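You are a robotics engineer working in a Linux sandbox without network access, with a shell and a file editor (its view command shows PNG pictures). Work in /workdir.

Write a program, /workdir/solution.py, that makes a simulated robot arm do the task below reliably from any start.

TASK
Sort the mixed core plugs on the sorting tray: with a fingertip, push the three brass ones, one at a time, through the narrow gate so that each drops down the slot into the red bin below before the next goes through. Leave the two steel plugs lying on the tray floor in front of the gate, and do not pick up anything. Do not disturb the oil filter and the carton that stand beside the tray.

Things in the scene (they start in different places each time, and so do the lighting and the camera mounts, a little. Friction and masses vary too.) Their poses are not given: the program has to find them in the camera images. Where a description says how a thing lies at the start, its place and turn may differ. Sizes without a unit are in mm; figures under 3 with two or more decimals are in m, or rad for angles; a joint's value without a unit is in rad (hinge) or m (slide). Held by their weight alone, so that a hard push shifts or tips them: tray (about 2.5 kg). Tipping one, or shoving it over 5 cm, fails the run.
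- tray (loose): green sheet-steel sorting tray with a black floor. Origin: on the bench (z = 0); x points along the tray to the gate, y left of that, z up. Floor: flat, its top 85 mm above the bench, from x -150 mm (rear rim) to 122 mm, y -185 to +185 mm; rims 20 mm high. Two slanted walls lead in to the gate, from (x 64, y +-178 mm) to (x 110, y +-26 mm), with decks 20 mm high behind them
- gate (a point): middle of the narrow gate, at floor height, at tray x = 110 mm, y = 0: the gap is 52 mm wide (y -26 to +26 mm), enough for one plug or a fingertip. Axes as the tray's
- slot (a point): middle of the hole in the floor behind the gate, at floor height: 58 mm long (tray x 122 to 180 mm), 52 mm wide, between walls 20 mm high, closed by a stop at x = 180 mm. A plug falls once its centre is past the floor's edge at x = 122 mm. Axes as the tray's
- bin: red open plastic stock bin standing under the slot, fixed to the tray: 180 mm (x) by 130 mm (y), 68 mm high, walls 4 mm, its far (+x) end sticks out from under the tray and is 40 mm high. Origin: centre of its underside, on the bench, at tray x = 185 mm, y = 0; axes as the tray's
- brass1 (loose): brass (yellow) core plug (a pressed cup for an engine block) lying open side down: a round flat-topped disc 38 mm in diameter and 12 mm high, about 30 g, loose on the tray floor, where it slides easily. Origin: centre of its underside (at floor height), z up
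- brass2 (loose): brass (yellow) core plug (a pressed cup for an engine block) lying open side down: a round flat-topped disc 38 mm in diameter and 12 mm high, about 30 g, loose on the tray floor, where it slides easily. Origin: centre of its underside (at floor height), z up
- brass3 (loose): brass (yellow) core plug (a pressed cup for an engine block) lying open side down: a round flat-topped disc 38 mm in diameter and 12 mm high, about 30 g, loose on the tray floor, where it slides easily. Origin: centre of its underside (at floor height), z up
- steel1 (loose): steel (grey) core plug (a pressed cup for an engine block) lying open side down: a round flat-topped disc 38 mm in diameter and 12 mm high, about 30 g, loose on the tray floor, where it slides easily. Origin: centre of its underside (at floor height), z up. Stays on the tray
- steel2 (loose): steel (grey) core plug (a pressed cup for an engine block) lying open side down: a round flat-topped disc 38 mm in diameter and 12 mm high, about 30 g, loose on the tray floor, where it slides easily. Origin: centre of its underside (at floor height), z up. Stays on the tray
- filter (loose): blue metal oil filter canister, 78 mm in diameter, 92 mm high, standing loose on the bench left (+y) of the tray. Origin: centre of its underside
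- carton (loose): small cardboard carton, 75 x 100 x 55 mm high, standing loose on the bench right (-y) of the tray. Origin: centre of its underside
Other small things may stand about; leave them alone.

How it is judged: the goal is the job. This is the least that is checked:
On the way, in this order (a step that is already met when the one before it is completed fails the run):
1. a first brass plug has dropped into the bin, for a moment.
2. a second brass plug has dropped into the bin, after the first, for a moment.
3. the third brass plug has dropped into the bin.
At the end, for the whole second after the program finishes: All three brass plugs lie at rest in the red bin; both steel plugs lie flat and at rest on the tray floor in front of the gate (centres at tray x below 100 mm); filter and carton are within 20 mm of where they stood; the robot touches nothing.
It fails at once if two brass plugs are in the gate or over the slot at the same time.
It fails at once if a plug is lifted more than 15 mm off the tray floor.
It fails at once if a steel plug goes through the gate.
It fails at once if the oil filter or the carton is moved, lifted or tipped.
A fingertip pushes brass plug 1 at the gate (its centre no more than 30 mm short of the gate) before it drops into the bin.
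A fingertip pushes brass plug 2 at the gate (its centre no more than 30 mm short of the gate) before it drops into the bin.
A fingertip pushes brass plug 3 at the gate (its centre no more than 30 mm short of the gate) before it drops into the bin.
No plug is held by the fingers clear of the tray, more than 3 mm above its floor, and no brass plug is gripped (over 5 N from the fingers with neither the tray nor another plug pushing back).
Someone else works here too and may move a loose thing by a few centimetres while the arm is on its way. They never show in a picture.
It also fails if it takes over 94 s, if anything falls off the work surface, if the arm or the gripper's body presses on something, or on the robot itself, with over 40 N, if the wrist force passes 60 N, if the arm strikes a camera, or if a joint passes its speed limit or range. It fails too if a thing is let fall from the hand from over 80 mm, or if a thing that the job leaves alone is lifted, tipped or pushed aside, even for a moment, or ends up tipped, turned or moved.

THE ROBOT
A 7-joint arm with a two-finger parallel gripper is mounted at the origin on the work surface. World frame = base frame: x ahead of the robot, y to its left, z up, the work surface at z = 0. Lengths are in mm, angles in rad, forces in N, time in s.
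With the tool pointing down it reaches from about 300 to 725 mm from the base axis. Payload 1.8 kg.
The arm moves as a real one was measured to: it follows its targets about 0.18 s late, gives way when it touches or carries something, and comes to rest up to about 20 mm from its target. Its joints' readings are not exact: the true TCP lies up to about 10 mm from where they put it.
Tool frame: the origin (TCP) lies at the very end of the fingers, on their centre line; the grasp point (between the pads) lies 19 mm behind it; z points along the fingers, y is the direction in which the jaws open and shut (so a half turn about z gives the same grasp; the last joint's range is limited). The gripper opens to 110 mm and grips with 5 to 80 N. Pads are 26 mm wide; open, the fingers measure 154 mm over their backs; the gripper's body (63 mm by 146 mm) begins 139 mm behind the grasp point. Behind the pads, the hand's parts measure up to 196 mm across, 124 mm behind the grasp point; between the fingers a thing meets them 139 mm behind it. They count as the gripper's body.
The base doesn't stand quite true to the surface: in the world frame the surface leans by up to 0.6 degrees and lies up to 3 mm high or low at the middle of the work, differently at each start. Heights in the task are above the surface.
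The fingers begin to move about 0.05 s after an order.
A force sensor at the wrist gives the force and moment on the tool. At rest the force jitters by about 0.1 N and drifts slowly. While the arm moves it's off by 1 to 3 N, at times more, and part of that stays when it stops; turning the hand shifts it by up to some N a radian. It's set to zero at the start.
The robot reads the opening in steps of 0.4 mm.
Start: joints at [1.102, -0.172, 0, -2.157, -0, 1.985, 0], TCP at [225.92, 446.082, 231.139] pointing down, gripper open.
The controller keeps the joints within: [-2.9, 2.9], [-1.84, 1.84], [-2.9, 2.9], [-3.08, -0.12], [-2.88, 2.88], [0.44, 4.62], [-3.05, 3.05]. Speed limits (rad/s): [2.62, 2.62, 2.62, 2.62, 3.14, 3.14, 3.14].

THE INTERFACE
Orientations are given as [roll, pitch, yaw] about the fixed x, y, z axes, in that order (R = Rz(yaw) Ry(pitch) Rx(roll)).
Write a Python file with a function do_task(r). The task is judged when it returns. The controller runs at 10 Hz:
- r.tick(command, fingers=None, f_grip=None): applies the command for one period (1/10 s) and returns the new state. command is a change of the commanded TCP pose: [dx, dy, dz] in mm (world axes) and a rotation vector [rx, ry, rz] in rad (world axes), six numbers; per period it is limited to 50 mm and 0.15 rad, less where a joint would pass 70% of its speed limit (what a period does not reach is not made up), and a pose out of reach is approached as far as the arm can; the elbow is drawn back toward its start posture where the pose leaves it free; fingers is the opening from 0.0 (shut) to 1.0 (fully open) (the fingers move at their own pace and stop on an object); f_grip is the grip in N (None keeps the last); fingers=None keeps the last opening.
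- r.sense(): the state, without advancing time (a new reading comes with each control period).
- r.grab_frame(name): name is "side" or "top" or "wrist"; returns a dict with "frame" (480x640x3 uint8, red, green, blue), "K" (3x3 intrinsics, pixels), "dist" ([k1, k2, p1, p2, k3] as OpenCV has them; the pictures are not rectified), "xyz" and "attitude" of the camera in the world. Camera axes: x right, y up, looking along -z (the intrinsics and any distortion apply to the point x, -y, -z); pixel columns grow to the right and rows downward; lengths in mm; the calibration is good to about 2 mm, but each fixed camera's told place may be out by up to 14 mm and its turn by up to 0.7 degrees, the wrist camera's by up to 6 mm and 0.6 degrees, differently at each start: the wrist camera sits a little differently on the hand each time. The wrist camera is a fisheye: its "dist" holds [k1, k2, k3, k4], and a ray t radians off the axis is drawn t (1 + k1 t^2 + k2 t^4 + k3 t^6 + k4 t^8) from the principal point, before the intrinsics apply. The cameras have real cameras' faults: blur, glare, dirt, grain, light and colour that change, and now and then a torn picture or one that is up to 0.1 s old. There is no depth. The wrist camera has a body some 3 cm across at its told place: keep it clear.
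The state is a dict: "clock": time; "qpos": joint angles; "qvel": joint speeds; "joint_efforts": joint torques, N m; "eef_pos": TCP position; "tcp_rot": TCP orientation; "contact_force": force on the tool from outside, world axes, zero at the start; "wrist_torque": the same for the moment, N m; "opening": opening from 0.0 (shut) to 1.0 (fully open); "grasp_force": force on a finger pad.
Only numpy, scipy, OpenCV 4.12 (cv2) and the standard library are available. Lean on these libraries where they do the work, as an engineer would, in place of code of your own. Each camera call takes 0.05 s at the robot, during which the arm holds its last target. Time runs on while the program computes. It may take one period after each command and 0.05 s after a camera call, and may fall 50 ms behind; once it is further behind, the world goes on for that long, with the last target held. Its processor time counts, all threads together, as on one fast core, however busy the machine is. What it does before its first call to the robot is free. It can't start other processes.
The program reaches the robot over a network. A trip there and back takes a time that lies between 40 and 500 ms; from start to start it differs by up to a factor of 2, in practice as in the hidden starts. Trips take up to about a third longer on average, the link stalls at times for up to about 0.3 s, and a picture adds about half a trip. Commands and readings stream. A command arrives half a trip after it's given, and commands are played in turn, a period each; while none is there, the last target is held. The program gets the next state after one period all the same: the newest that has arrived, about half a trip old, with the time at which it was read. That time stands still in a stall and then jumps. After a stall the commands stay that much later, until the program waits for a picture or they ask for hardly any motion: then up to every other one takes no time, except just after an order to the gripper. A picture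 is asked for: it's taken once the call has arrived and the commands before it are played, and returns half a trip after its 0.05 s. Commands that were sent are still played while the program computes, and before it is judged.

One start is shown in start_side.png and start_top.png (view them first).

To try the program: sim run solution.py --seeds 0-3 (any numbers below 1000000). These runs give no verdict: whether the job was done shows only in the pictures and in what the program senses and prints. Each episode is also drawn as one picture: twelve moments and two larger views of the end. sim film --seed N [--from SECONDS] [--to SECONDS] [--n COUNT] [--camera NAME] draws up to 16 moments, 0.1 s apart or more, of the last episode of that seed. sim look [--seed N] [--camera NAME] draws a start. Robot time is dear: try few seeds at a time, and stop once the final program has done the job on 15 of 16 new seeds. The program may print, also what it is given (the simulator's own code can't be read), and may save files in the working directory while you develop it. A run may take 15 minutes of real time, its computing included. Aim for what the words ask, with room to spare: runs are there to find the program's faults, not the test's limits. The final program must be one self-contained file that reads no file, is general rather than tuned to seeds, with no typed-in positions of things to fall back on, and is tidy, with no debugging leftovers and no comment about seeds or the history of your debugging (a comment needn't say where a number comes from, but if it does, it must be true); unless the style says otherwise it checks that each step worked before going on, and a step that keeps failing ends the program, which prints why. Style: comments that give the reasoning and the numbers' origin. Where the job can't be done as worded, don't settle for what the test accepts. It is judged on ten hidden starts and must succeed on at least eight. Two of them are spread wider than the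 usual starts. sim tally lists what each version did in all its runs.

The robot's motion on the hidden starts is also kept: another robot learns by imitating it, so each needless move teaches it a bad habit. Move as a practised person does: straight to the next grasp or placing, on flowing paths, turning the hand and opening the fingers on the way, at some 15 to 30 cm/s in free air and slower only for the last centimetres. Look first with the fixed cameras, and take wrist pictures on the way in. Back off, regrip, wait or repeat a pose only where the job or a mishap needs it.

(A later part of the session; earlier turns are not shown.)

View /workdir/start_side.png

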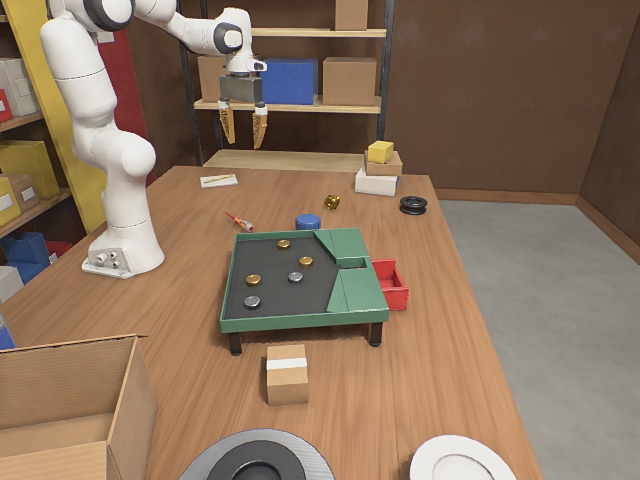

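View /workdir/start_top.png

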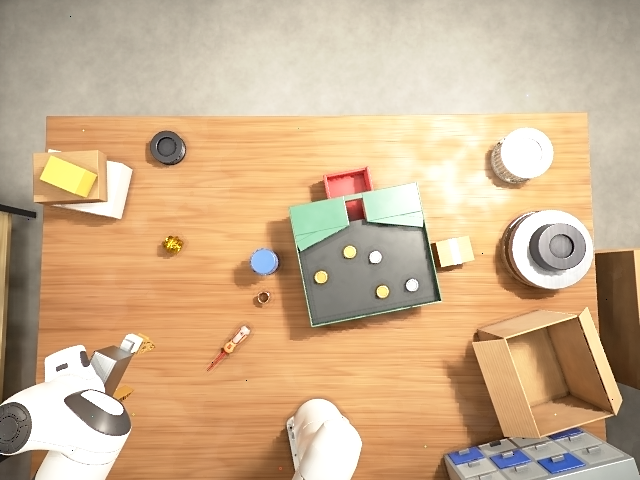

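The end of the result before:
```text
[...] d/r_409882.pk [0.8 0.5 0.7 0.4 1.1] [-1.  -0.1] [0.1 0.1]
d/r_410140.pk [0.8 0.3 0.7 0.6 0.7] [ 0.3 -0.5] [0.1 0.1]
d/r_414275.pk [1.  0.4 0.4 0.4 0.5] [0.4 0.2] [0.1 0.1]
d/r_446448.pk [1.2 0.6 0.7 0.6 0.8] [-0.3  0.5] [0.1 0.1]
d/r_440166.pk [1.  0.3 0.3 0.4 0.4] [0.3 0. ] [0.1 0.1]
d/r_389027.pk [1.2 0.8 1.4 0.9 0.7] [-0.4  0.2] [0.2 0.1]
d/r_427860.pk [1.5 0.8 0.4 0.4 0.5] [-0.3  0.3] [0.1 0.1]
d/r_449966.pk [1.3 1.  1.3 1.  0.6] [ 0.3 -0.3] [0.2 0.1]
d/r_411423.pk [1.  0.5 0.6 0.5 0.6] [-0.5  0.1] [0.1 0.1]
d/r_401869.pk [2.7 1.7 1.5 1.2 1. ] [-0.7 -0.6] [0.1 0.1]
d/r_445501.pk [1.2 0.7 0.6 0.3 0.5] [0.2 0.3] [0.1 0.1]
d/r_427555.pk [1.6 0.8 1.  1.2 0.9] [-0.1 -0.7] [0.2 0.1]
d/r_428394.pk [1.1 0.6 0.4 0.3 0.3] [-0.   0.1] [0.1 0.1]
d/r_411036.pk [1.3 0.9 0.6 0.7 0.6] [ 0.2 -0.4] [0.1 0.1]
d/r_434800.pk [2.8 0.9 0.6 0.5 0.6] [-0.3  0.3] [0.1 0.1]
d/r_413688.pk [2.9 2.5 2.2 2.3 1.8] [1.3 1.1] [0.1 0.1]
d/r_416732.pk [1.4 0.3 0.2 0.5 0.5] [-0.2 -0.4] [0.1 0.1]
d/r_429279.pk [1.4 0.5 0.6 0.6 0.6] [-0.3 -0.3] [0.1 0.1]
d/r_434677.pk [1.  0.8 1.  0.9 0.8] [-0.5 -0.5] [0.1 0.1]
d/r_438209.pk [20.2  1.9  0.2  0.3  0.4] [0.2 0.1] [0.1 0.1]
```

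```bash
cd /workdir && sim run solution.py --seeds 100 | grep -v drawn; sim run solution.py --seeds 104-107
```

```text
seed 100: ran (20.91 s, 0.28 s of it while the program computed)
  peaks (forces smoothed over 0.04 s; joint_speed as a share of its limit): {'wrist_N': 5.4, 'joint_speed': 0.43}
  printed:
    done: three brass plugs have dropped, two steel plugs lie on the tray
1 run
seed 104: ran (25.23 s, 0.22 s of it while the program computed)
  peaks (forces smoothed over 0.04 s; joint_speed as a share of its limit): {'wrist_N': 5.51, 'joint_speed': 0.41}
  printed:
    done: three brass plugs have dropped, two steel plugs lie on the tray
seed 105: ran (28.3 s, 0.22 s of it while the program computed)
  peaks (forces smoothed over 0.04 s; joint_speed as a share of its limit): {'wrist_N': 5.03, 'joint_speed': 0.44}
  printed:
    done: three brass plugs have dropped, two steel plugs lie on the tray
seed 106: ran (21.57 s, 0.2 s of it while the program computed)
  peaks (forces smoothed over 0.04 s; joint_speed as a share of its limit): {'wrist_N': 6.72, 'joint_speed': 0.47}
  printed:
    done: three brass plugs have dropped, two steel plugs lie on the tray
seed 107: ran (24.59 s, 0.23 s of it while the program computed)
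  peaks (forces smoothed over 0.04 s; joint_speed as a share of its limit): {'wrist_N': 7.61, 'joint_speed': 0.54}
  printed:
    done: three brass plugs have dropped, two steel plugs lie on the tray
seed 104 drawn, picture: /workdir/pics/film_46_104.png
seed 105 drawn, picture: /workdir/pics/film_46_105.png
seed 106 drawn, picture: /workdir/pics/film_46_106.png
seed 107 drawn, picture: /workdir/pics/film_46_107.png
4 run
```

View /workdir/pics/film_46_105.png

```bash
cd /workdir && sim run solution.py --seeds 108-111
```

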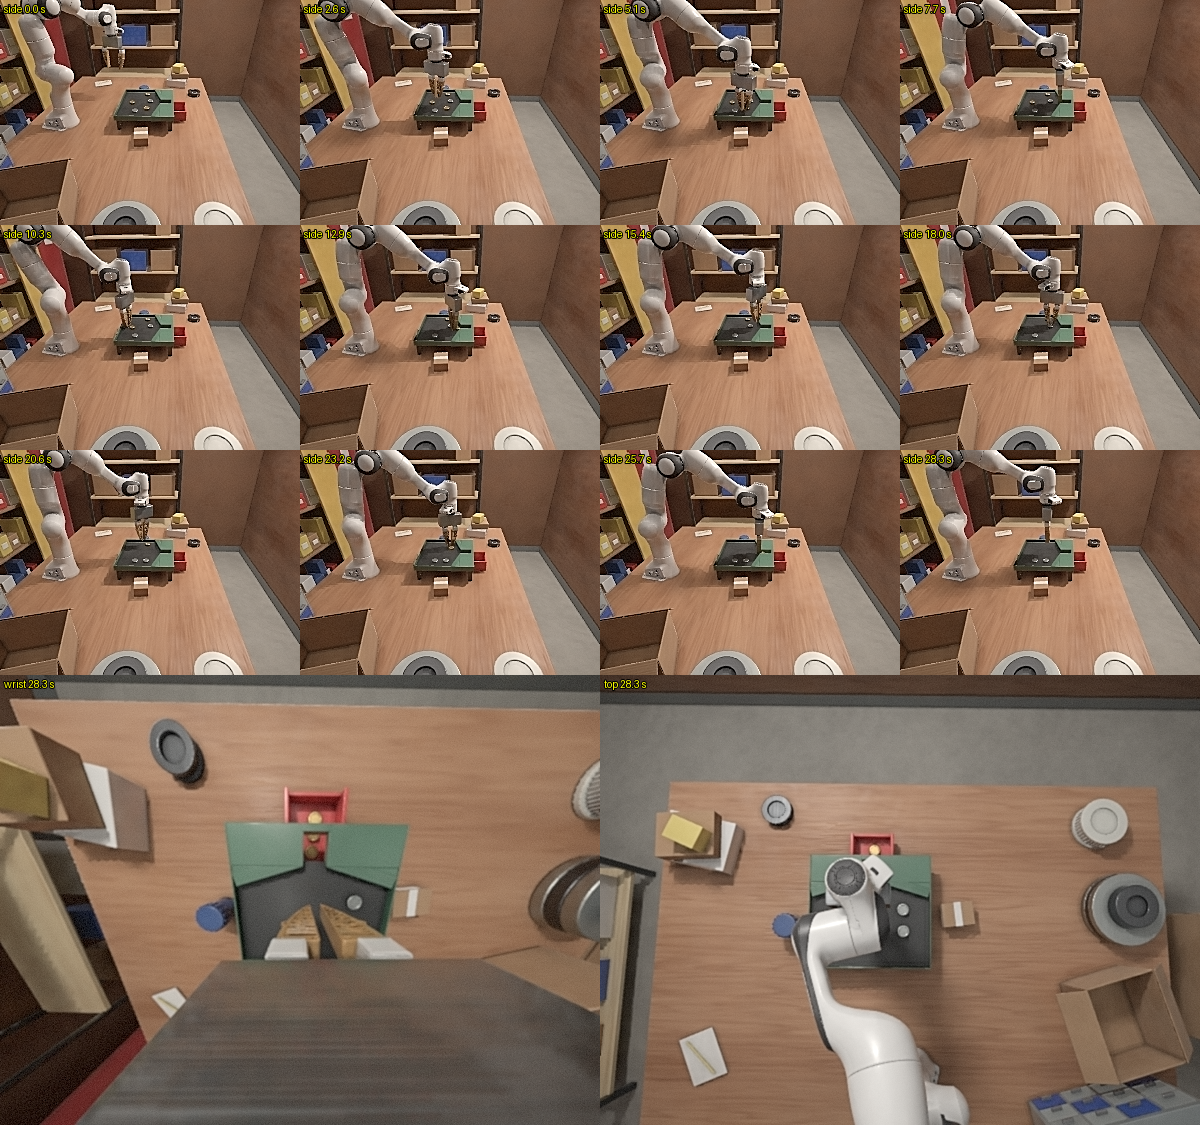

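```text
seed 108: ran (20.42 s, 0.21 s of it while the program computed)
  peaks (forces smoothed over 0.04 s; joint_speed as a share of its limit): {'wrist_N': 7.23, 'joint_speed': 0.46}
  printed:
    done: three brass plugs have dropped, two steel plugs lie on the tray
seed 109: ran (20.92 s, 0.23 s of it while the program computed)
  peaks (forces smoothed over 0.04 s; joint_speed as a share of its limit): {'wrist_N': 5.46, 'joint_speed': 0.49}
  printed:
    done: three brass plugs have dropped, two steel plugs lie on the tray
seed 110: ran (20.88 s, 0.24 s of it while the program computed)
  peaks (forces smoothed over 0.04 s; joint_speed as a share of its limit): {'wrist_N': 7.31, 'joint_speed': 0.47}
  printed:
    done: three brass plugs have dropped, two steel plugs lie on the tray
seed 111: ran (21.16 s, 0.22 s of it while the program computed)
  peaks (forces smoothed over 0.04 s; joint_speed as a share of its limit): {'wrist_N': 4.62, 'joint_speed': 0.45}
  printed:
    done: three brass plugs have dropped, two steel plugs lie on the tray
seed 108 drawn, picture: /workdir/pics/film_50_108.png
seed 109 drawn, picture: /workdir/pics/film_50_109.png
seed 110 drawn, picture: /workdir/pics/film_50_110.png
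seed 111 drawn, picture: /workdir/pics/film_50_111.png
4 run
```

```bash
cd /workdir && sim film --seed 105 --from 13 --to 23 --n 16 --camera wrist
```

```text
picture: /workdir/pics/part_0_105.png
```

View /workdir/pics/part_0_105.png

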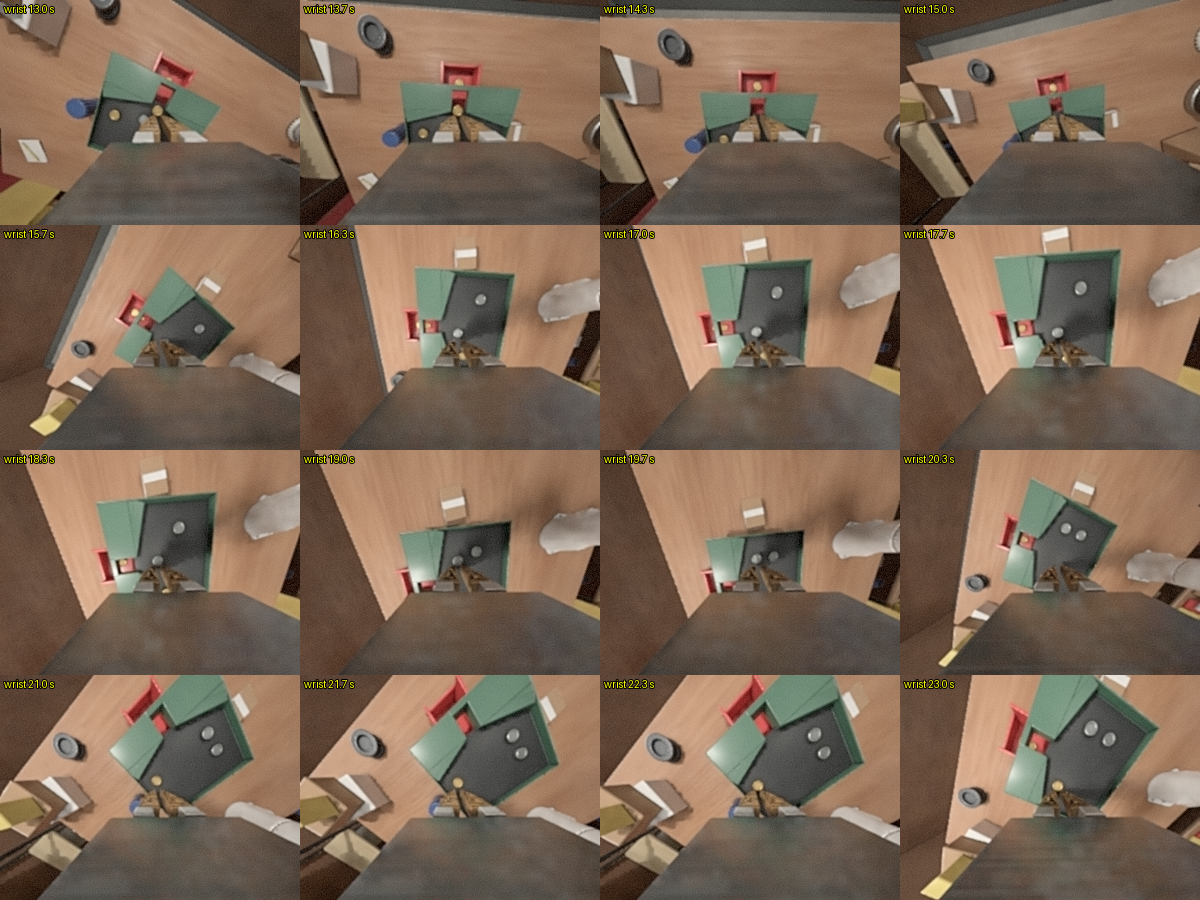

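```bash
cd /workdir && sim tally | tail -5; sim run solution.py --seeds 112-115
```

```text
version 12, fc.py: 1 runs, on seeds 14; peak wrist force 10 N, highest fall 38 mm, largest shift of a thing to be left alone 0 mm
version 13, dev.py: 6 runs, on seeds 15-20; peak wrist force 6 N, highest fall 43 mm, largest shift of a thing to be left alone 0 mm
version 14, solution.py: 4 runs, on seeds 100-103; peak wrist force 7 N, highest fall 44 mm, largest shift of a thing to be left alone 0 mm
version 15, dev.py: 1 runs, on seeds 100; peak wrist force 6 N, highest fall 39 mm, largest shift of a thing to be left alone 0 mm
version 16, solution.py as it stands: 9 runs, on seeds 100,104-111; peak wrist force 8 N, highest fall 44 mm, largest shift of a thing to be left alone 0 mm
seed 112: ran (22.68 s, 0.2 s of it while the program computed)
  peaks (forces smoothed over 0.04 s; joint_speed as a share of its limit): {'wrist_N': 7.5, 'joint_speed': 0.52}
  printed:
    done: three brass plugs have dropped, two steel plugs lie on the tray
seed 113: ran (24.22 s, 0.23 s of it while the program computed)
  peaks (forces smoothed over 0.04 s; joint_speed as a share of its limit): {'wrist_N': 8.15, 'joint_speed': 0.57}
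  printed:
    done: three brass plugs have dropped, two steel plugs lie on the tray
seed 114: ran (22.67 s, 0.19 s of it while the program computed)
  peaks (forces smoothed over 0.04 s; joint_speed as a share of its limit): {'wrist_N': 8.54, 'joint_speed': 0.56}
  printed:
    done: three brass plugs have dropped, two steel plugs lie on the tray
seed 115: ran (22.29 s, 0.19 s of it while the program computed)
  peaks (forces smoothed over 0.04 s; joint_speed as a share of its limit): {'wrist_N': 8.89, 'joint_speed': 0.47}
  printed:
    done: three brass plugs have dropped, two steel plugs lie on the tray
seed 112 drawn, picture: /workdir/pics/film_54_112.png
seed 113 drawn, picture: /workdir/pics/film_54_113.png
seed 114 drawn, picture: /workdir/pics/film_54_114.png
seed 115 drawn, picture: /workdir/pics/film_54_115.png
4 run
```

```bash
cd /workdir && sim run solution.py --seeds 116-119
```

```text
seed 116: ran (22.92 s, 0.22 s of it while the program computed)
  peaks (forces smoothed over 0.04 s; joint_speed as a share of its limit): {'wrist_N': 6.68, 'joint_speed': 0.55}
  printed:
    done: three brass plugs have dropped, two steel plugs lie on the tray
seed 117: ran (23.83 s, 0.23 s of it while the program computed)
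  peaks (forces smoothed over 0.04 s; joint_speed as a share of its limit): {'wrist_N': 9.81, 'joint_speed': 0.52}
  printed:
    done: three brass plugs have dropped, two steel plugs lie on the tray
seed 118: ran (22.18 s, 0.23 s of it while the program computed)
  peaks (forces smoothed over 0.04 s; joint_speed as a share of its limit): {'wrist_N': 6.84, 'joint_speed': 0.45}
  printed:
    done: three brass plugs have dropped, two steel plugs lie on the tray
seed 119: ran (20.97 s, 0.21 s of it while the program computed)
  peaks (forces smoothed over 0.04 s; joint_speed as a share of its limit): {'wrist_N': 5.87, 'joint_speed': 0.41}
  printed:
    done: three brass plugs have dropped, two steel plugs lie on the tray
seed 116 drawn, picture: /workdir/pics/film_58_116.png
seed 117 drawn, picture: /workdir/pics/film_58_117.png
seed 118 drawn, picture: /workdir/pics/film_58_118.png
seed 119 drawn, picture: /workdir/pics/film_58_119.png
4 run
```

```bash
cd /workdir && python3 - <<'E'
import cv2,glob,numpy as np
fs=[sorted(glob.glob(f'pics/film_*_{s}.png'))[-1] for s in range(104,120)]
for n,part in enumerate((fs[:8],fs[8:])):
    t=[]
    for f in part:
        im=cv2.imread(f);w=cv2.resize(im[740:980,180:440],None,fx=2,fy=2,interpolation=cv2.INTER_CUBIC);p=cv2.resize(im[780:1020,750:1010],None,fx=2,fy=2,interpolation=cv2.INTER_CUBIC)
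        c=np.hstack([w,p]);cv2.putText(c,f[-7:-4],(5,25),0,0.9,(0,255,255),2);t.append(c)
    cv2.imwrite(f'm{n}.png',np.vstack([np.hstack(t[i:i+2]) for i in range(0,8,2)]))
E
sim tally | tail -1; grep -n -i -E "seed|debug|pickle|open\(|todo" solution.py; python3 -m pyflakes solution.py 2>&1 | head
```

View /workdir/m0.png

View /workdir/m1.png

```text
version 16, solution.py as it stands: 17 runs, on seeds 100,104-119; peak wrist force 10 N, highest fall 44 mm, largest shift of a thing to be left alone 0 mm
```

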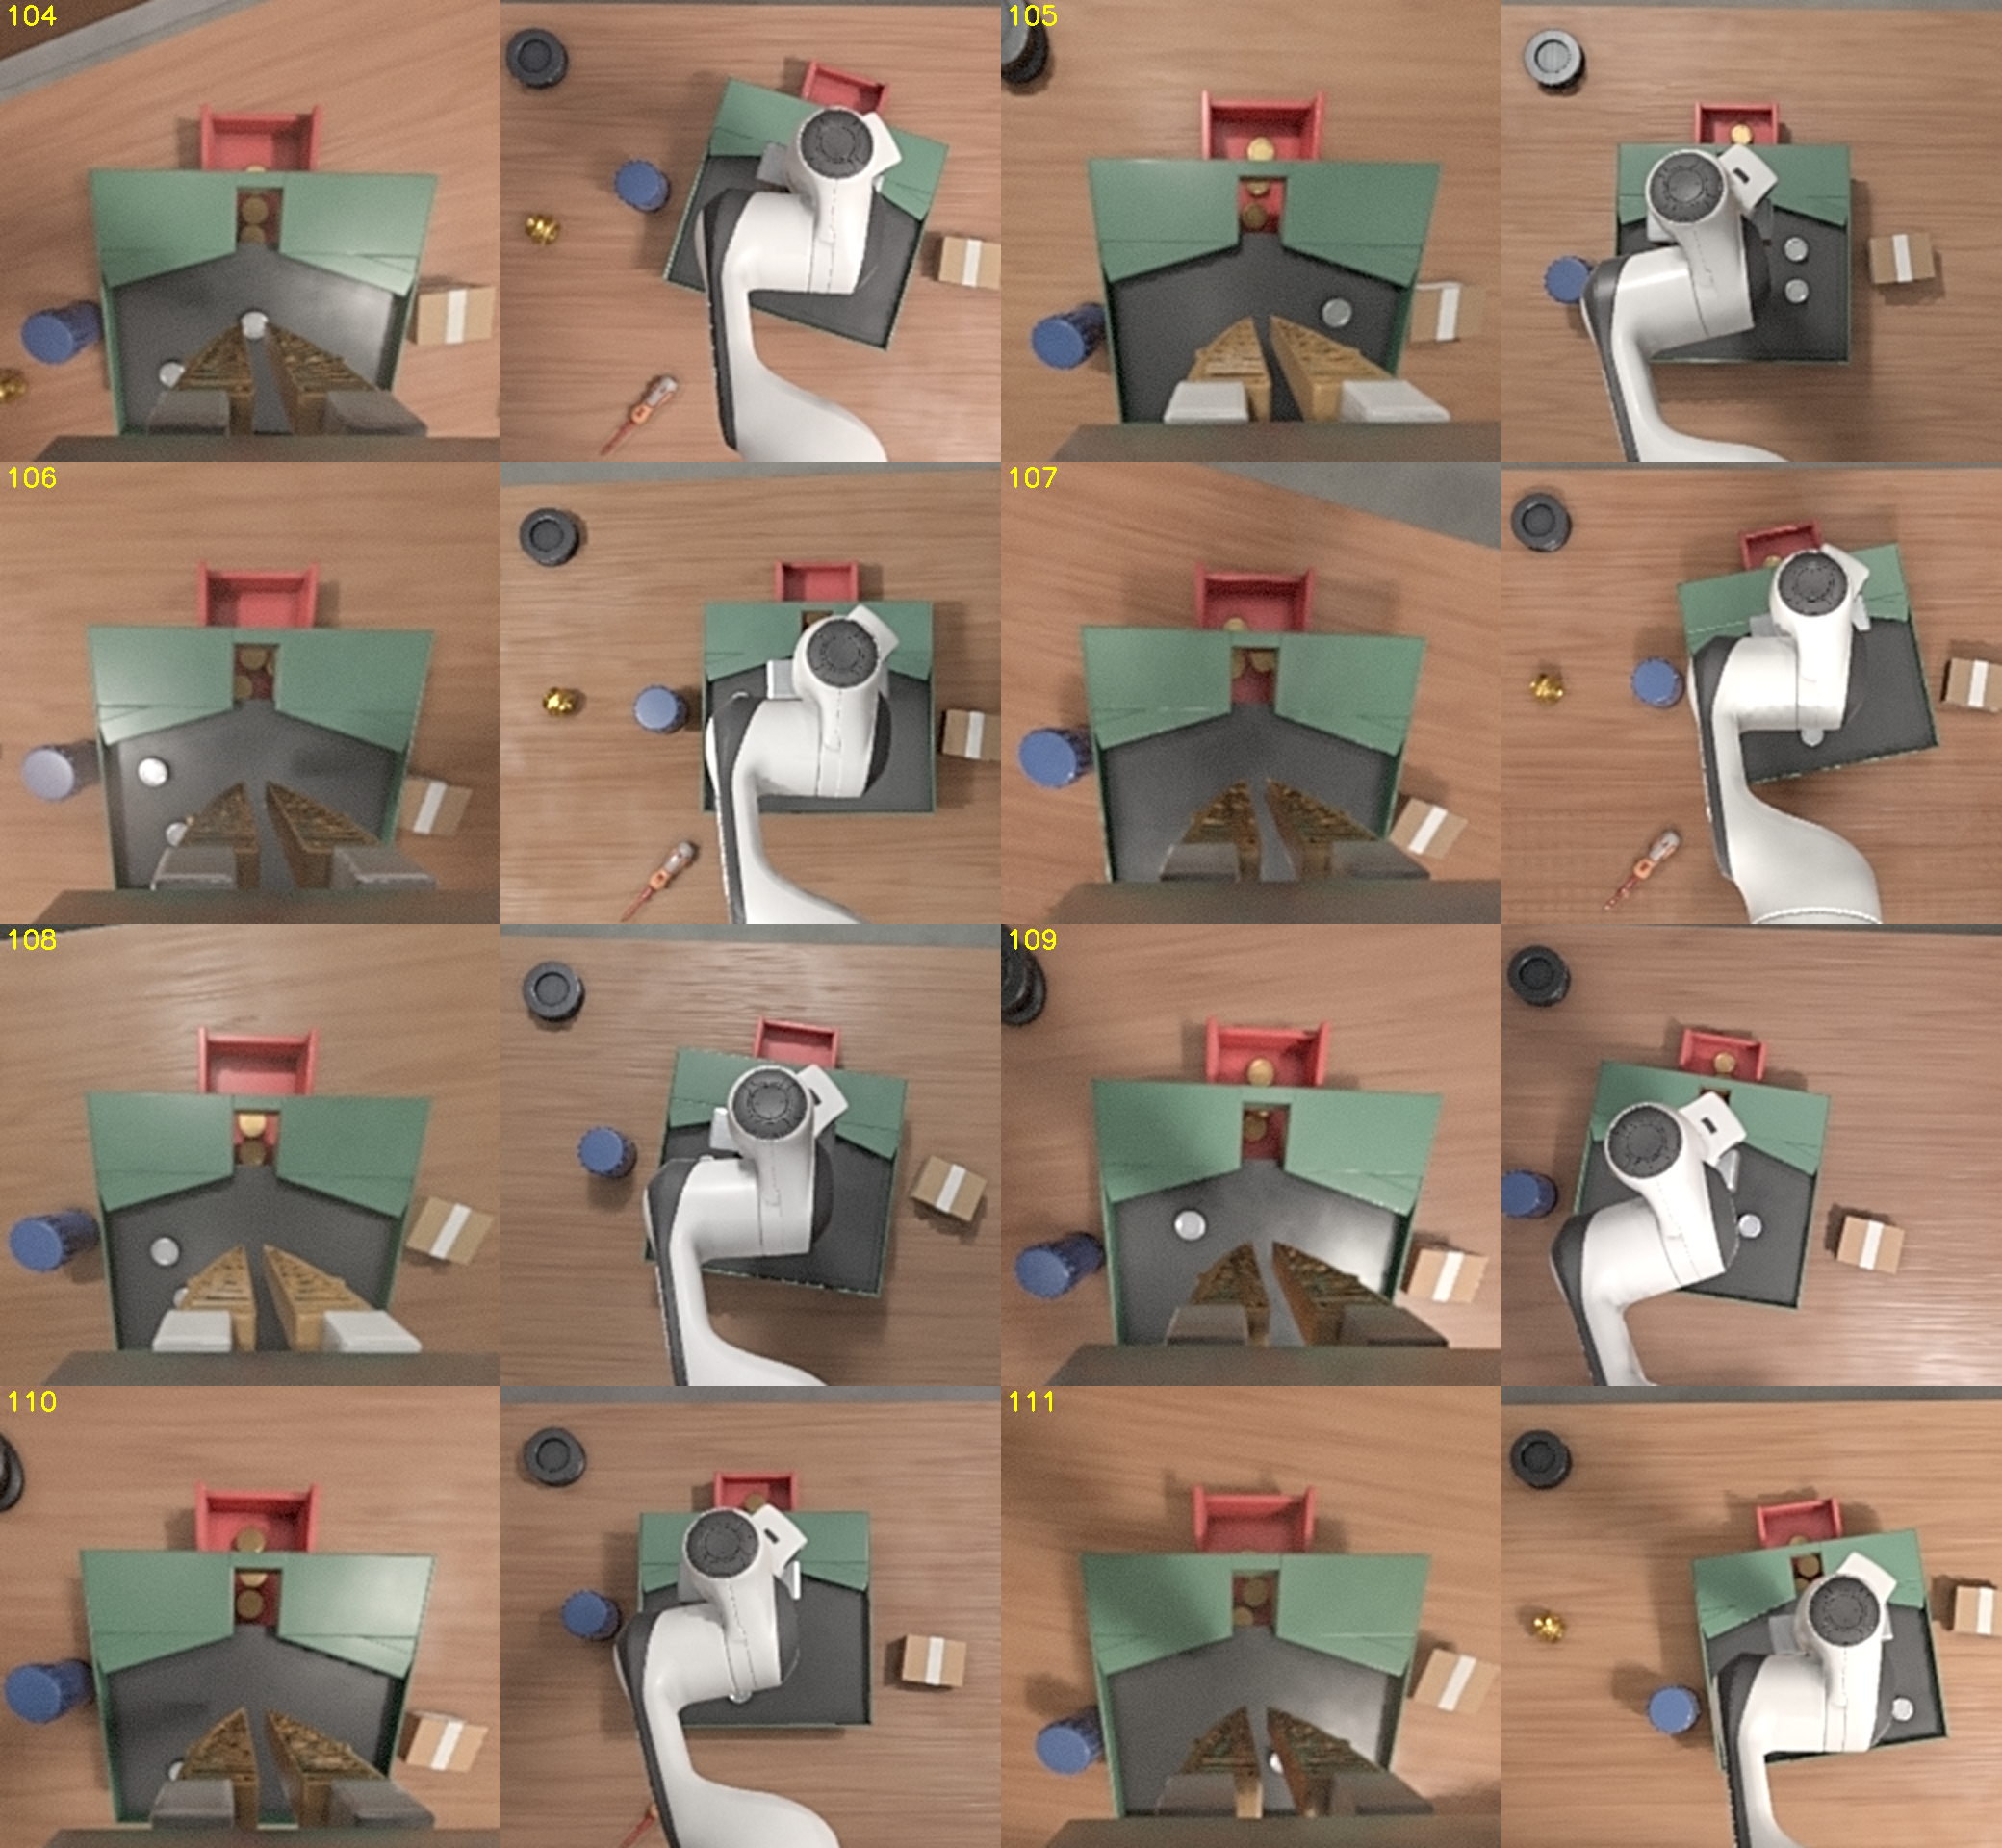

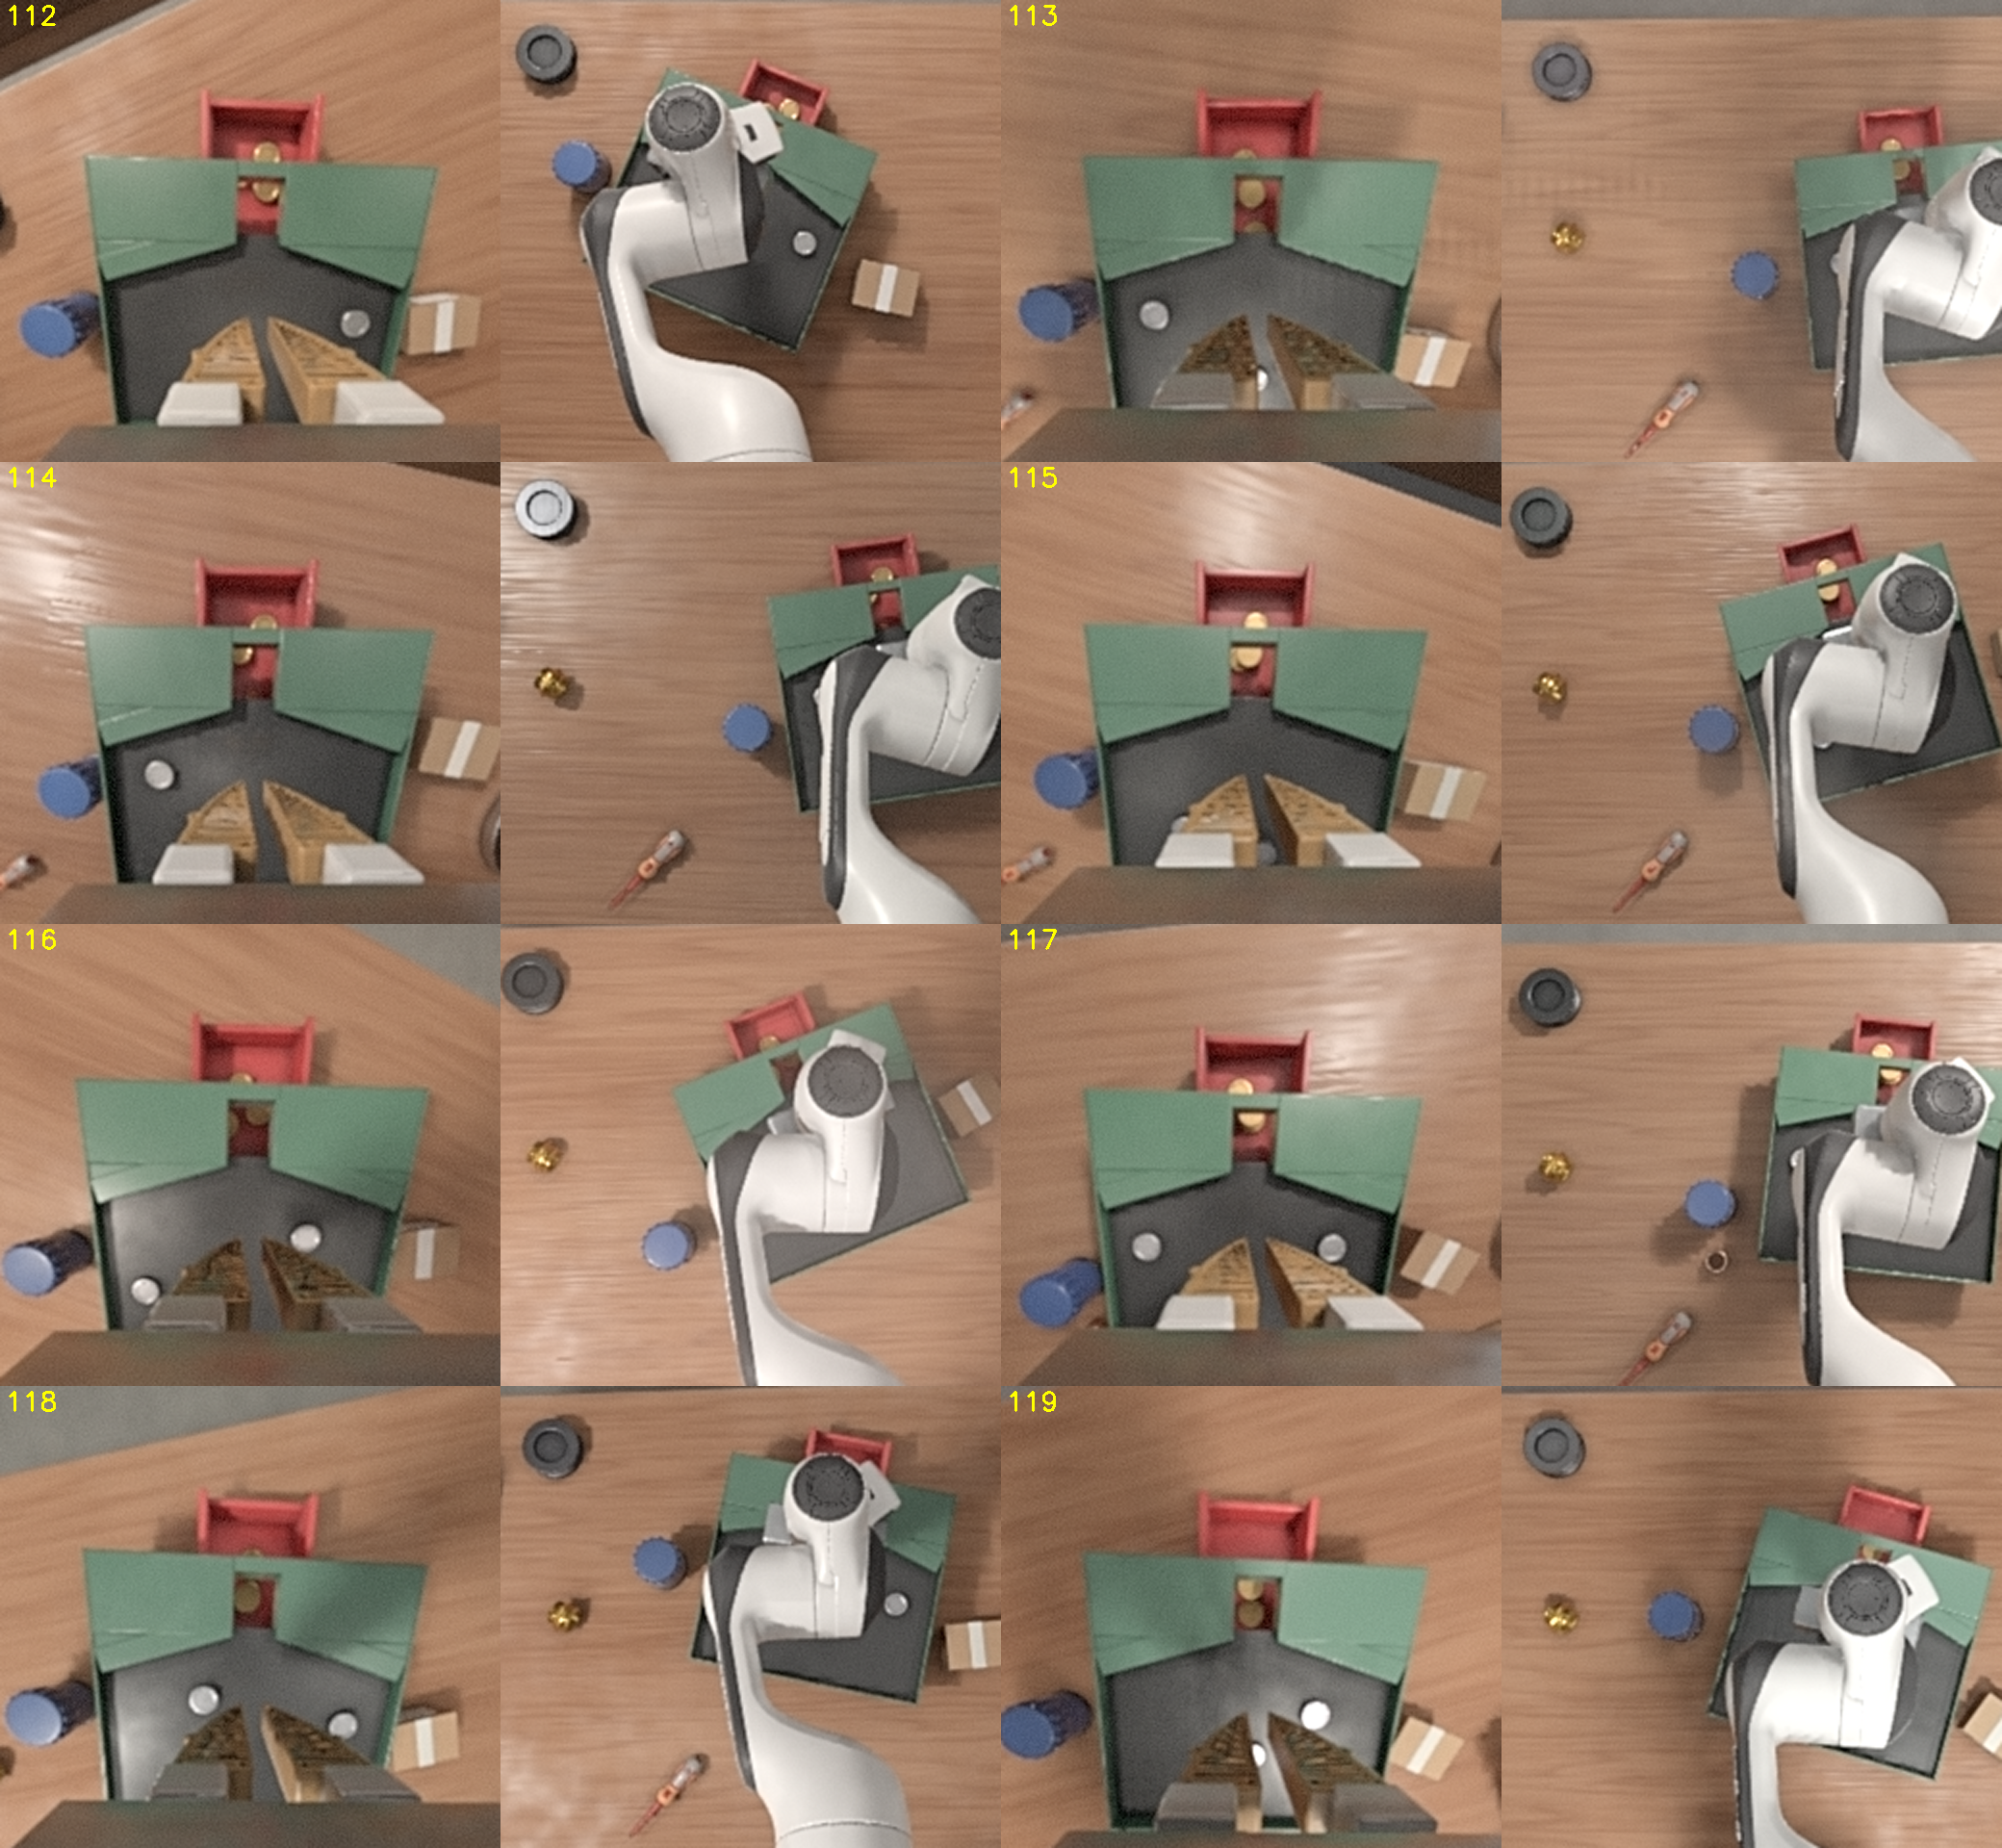

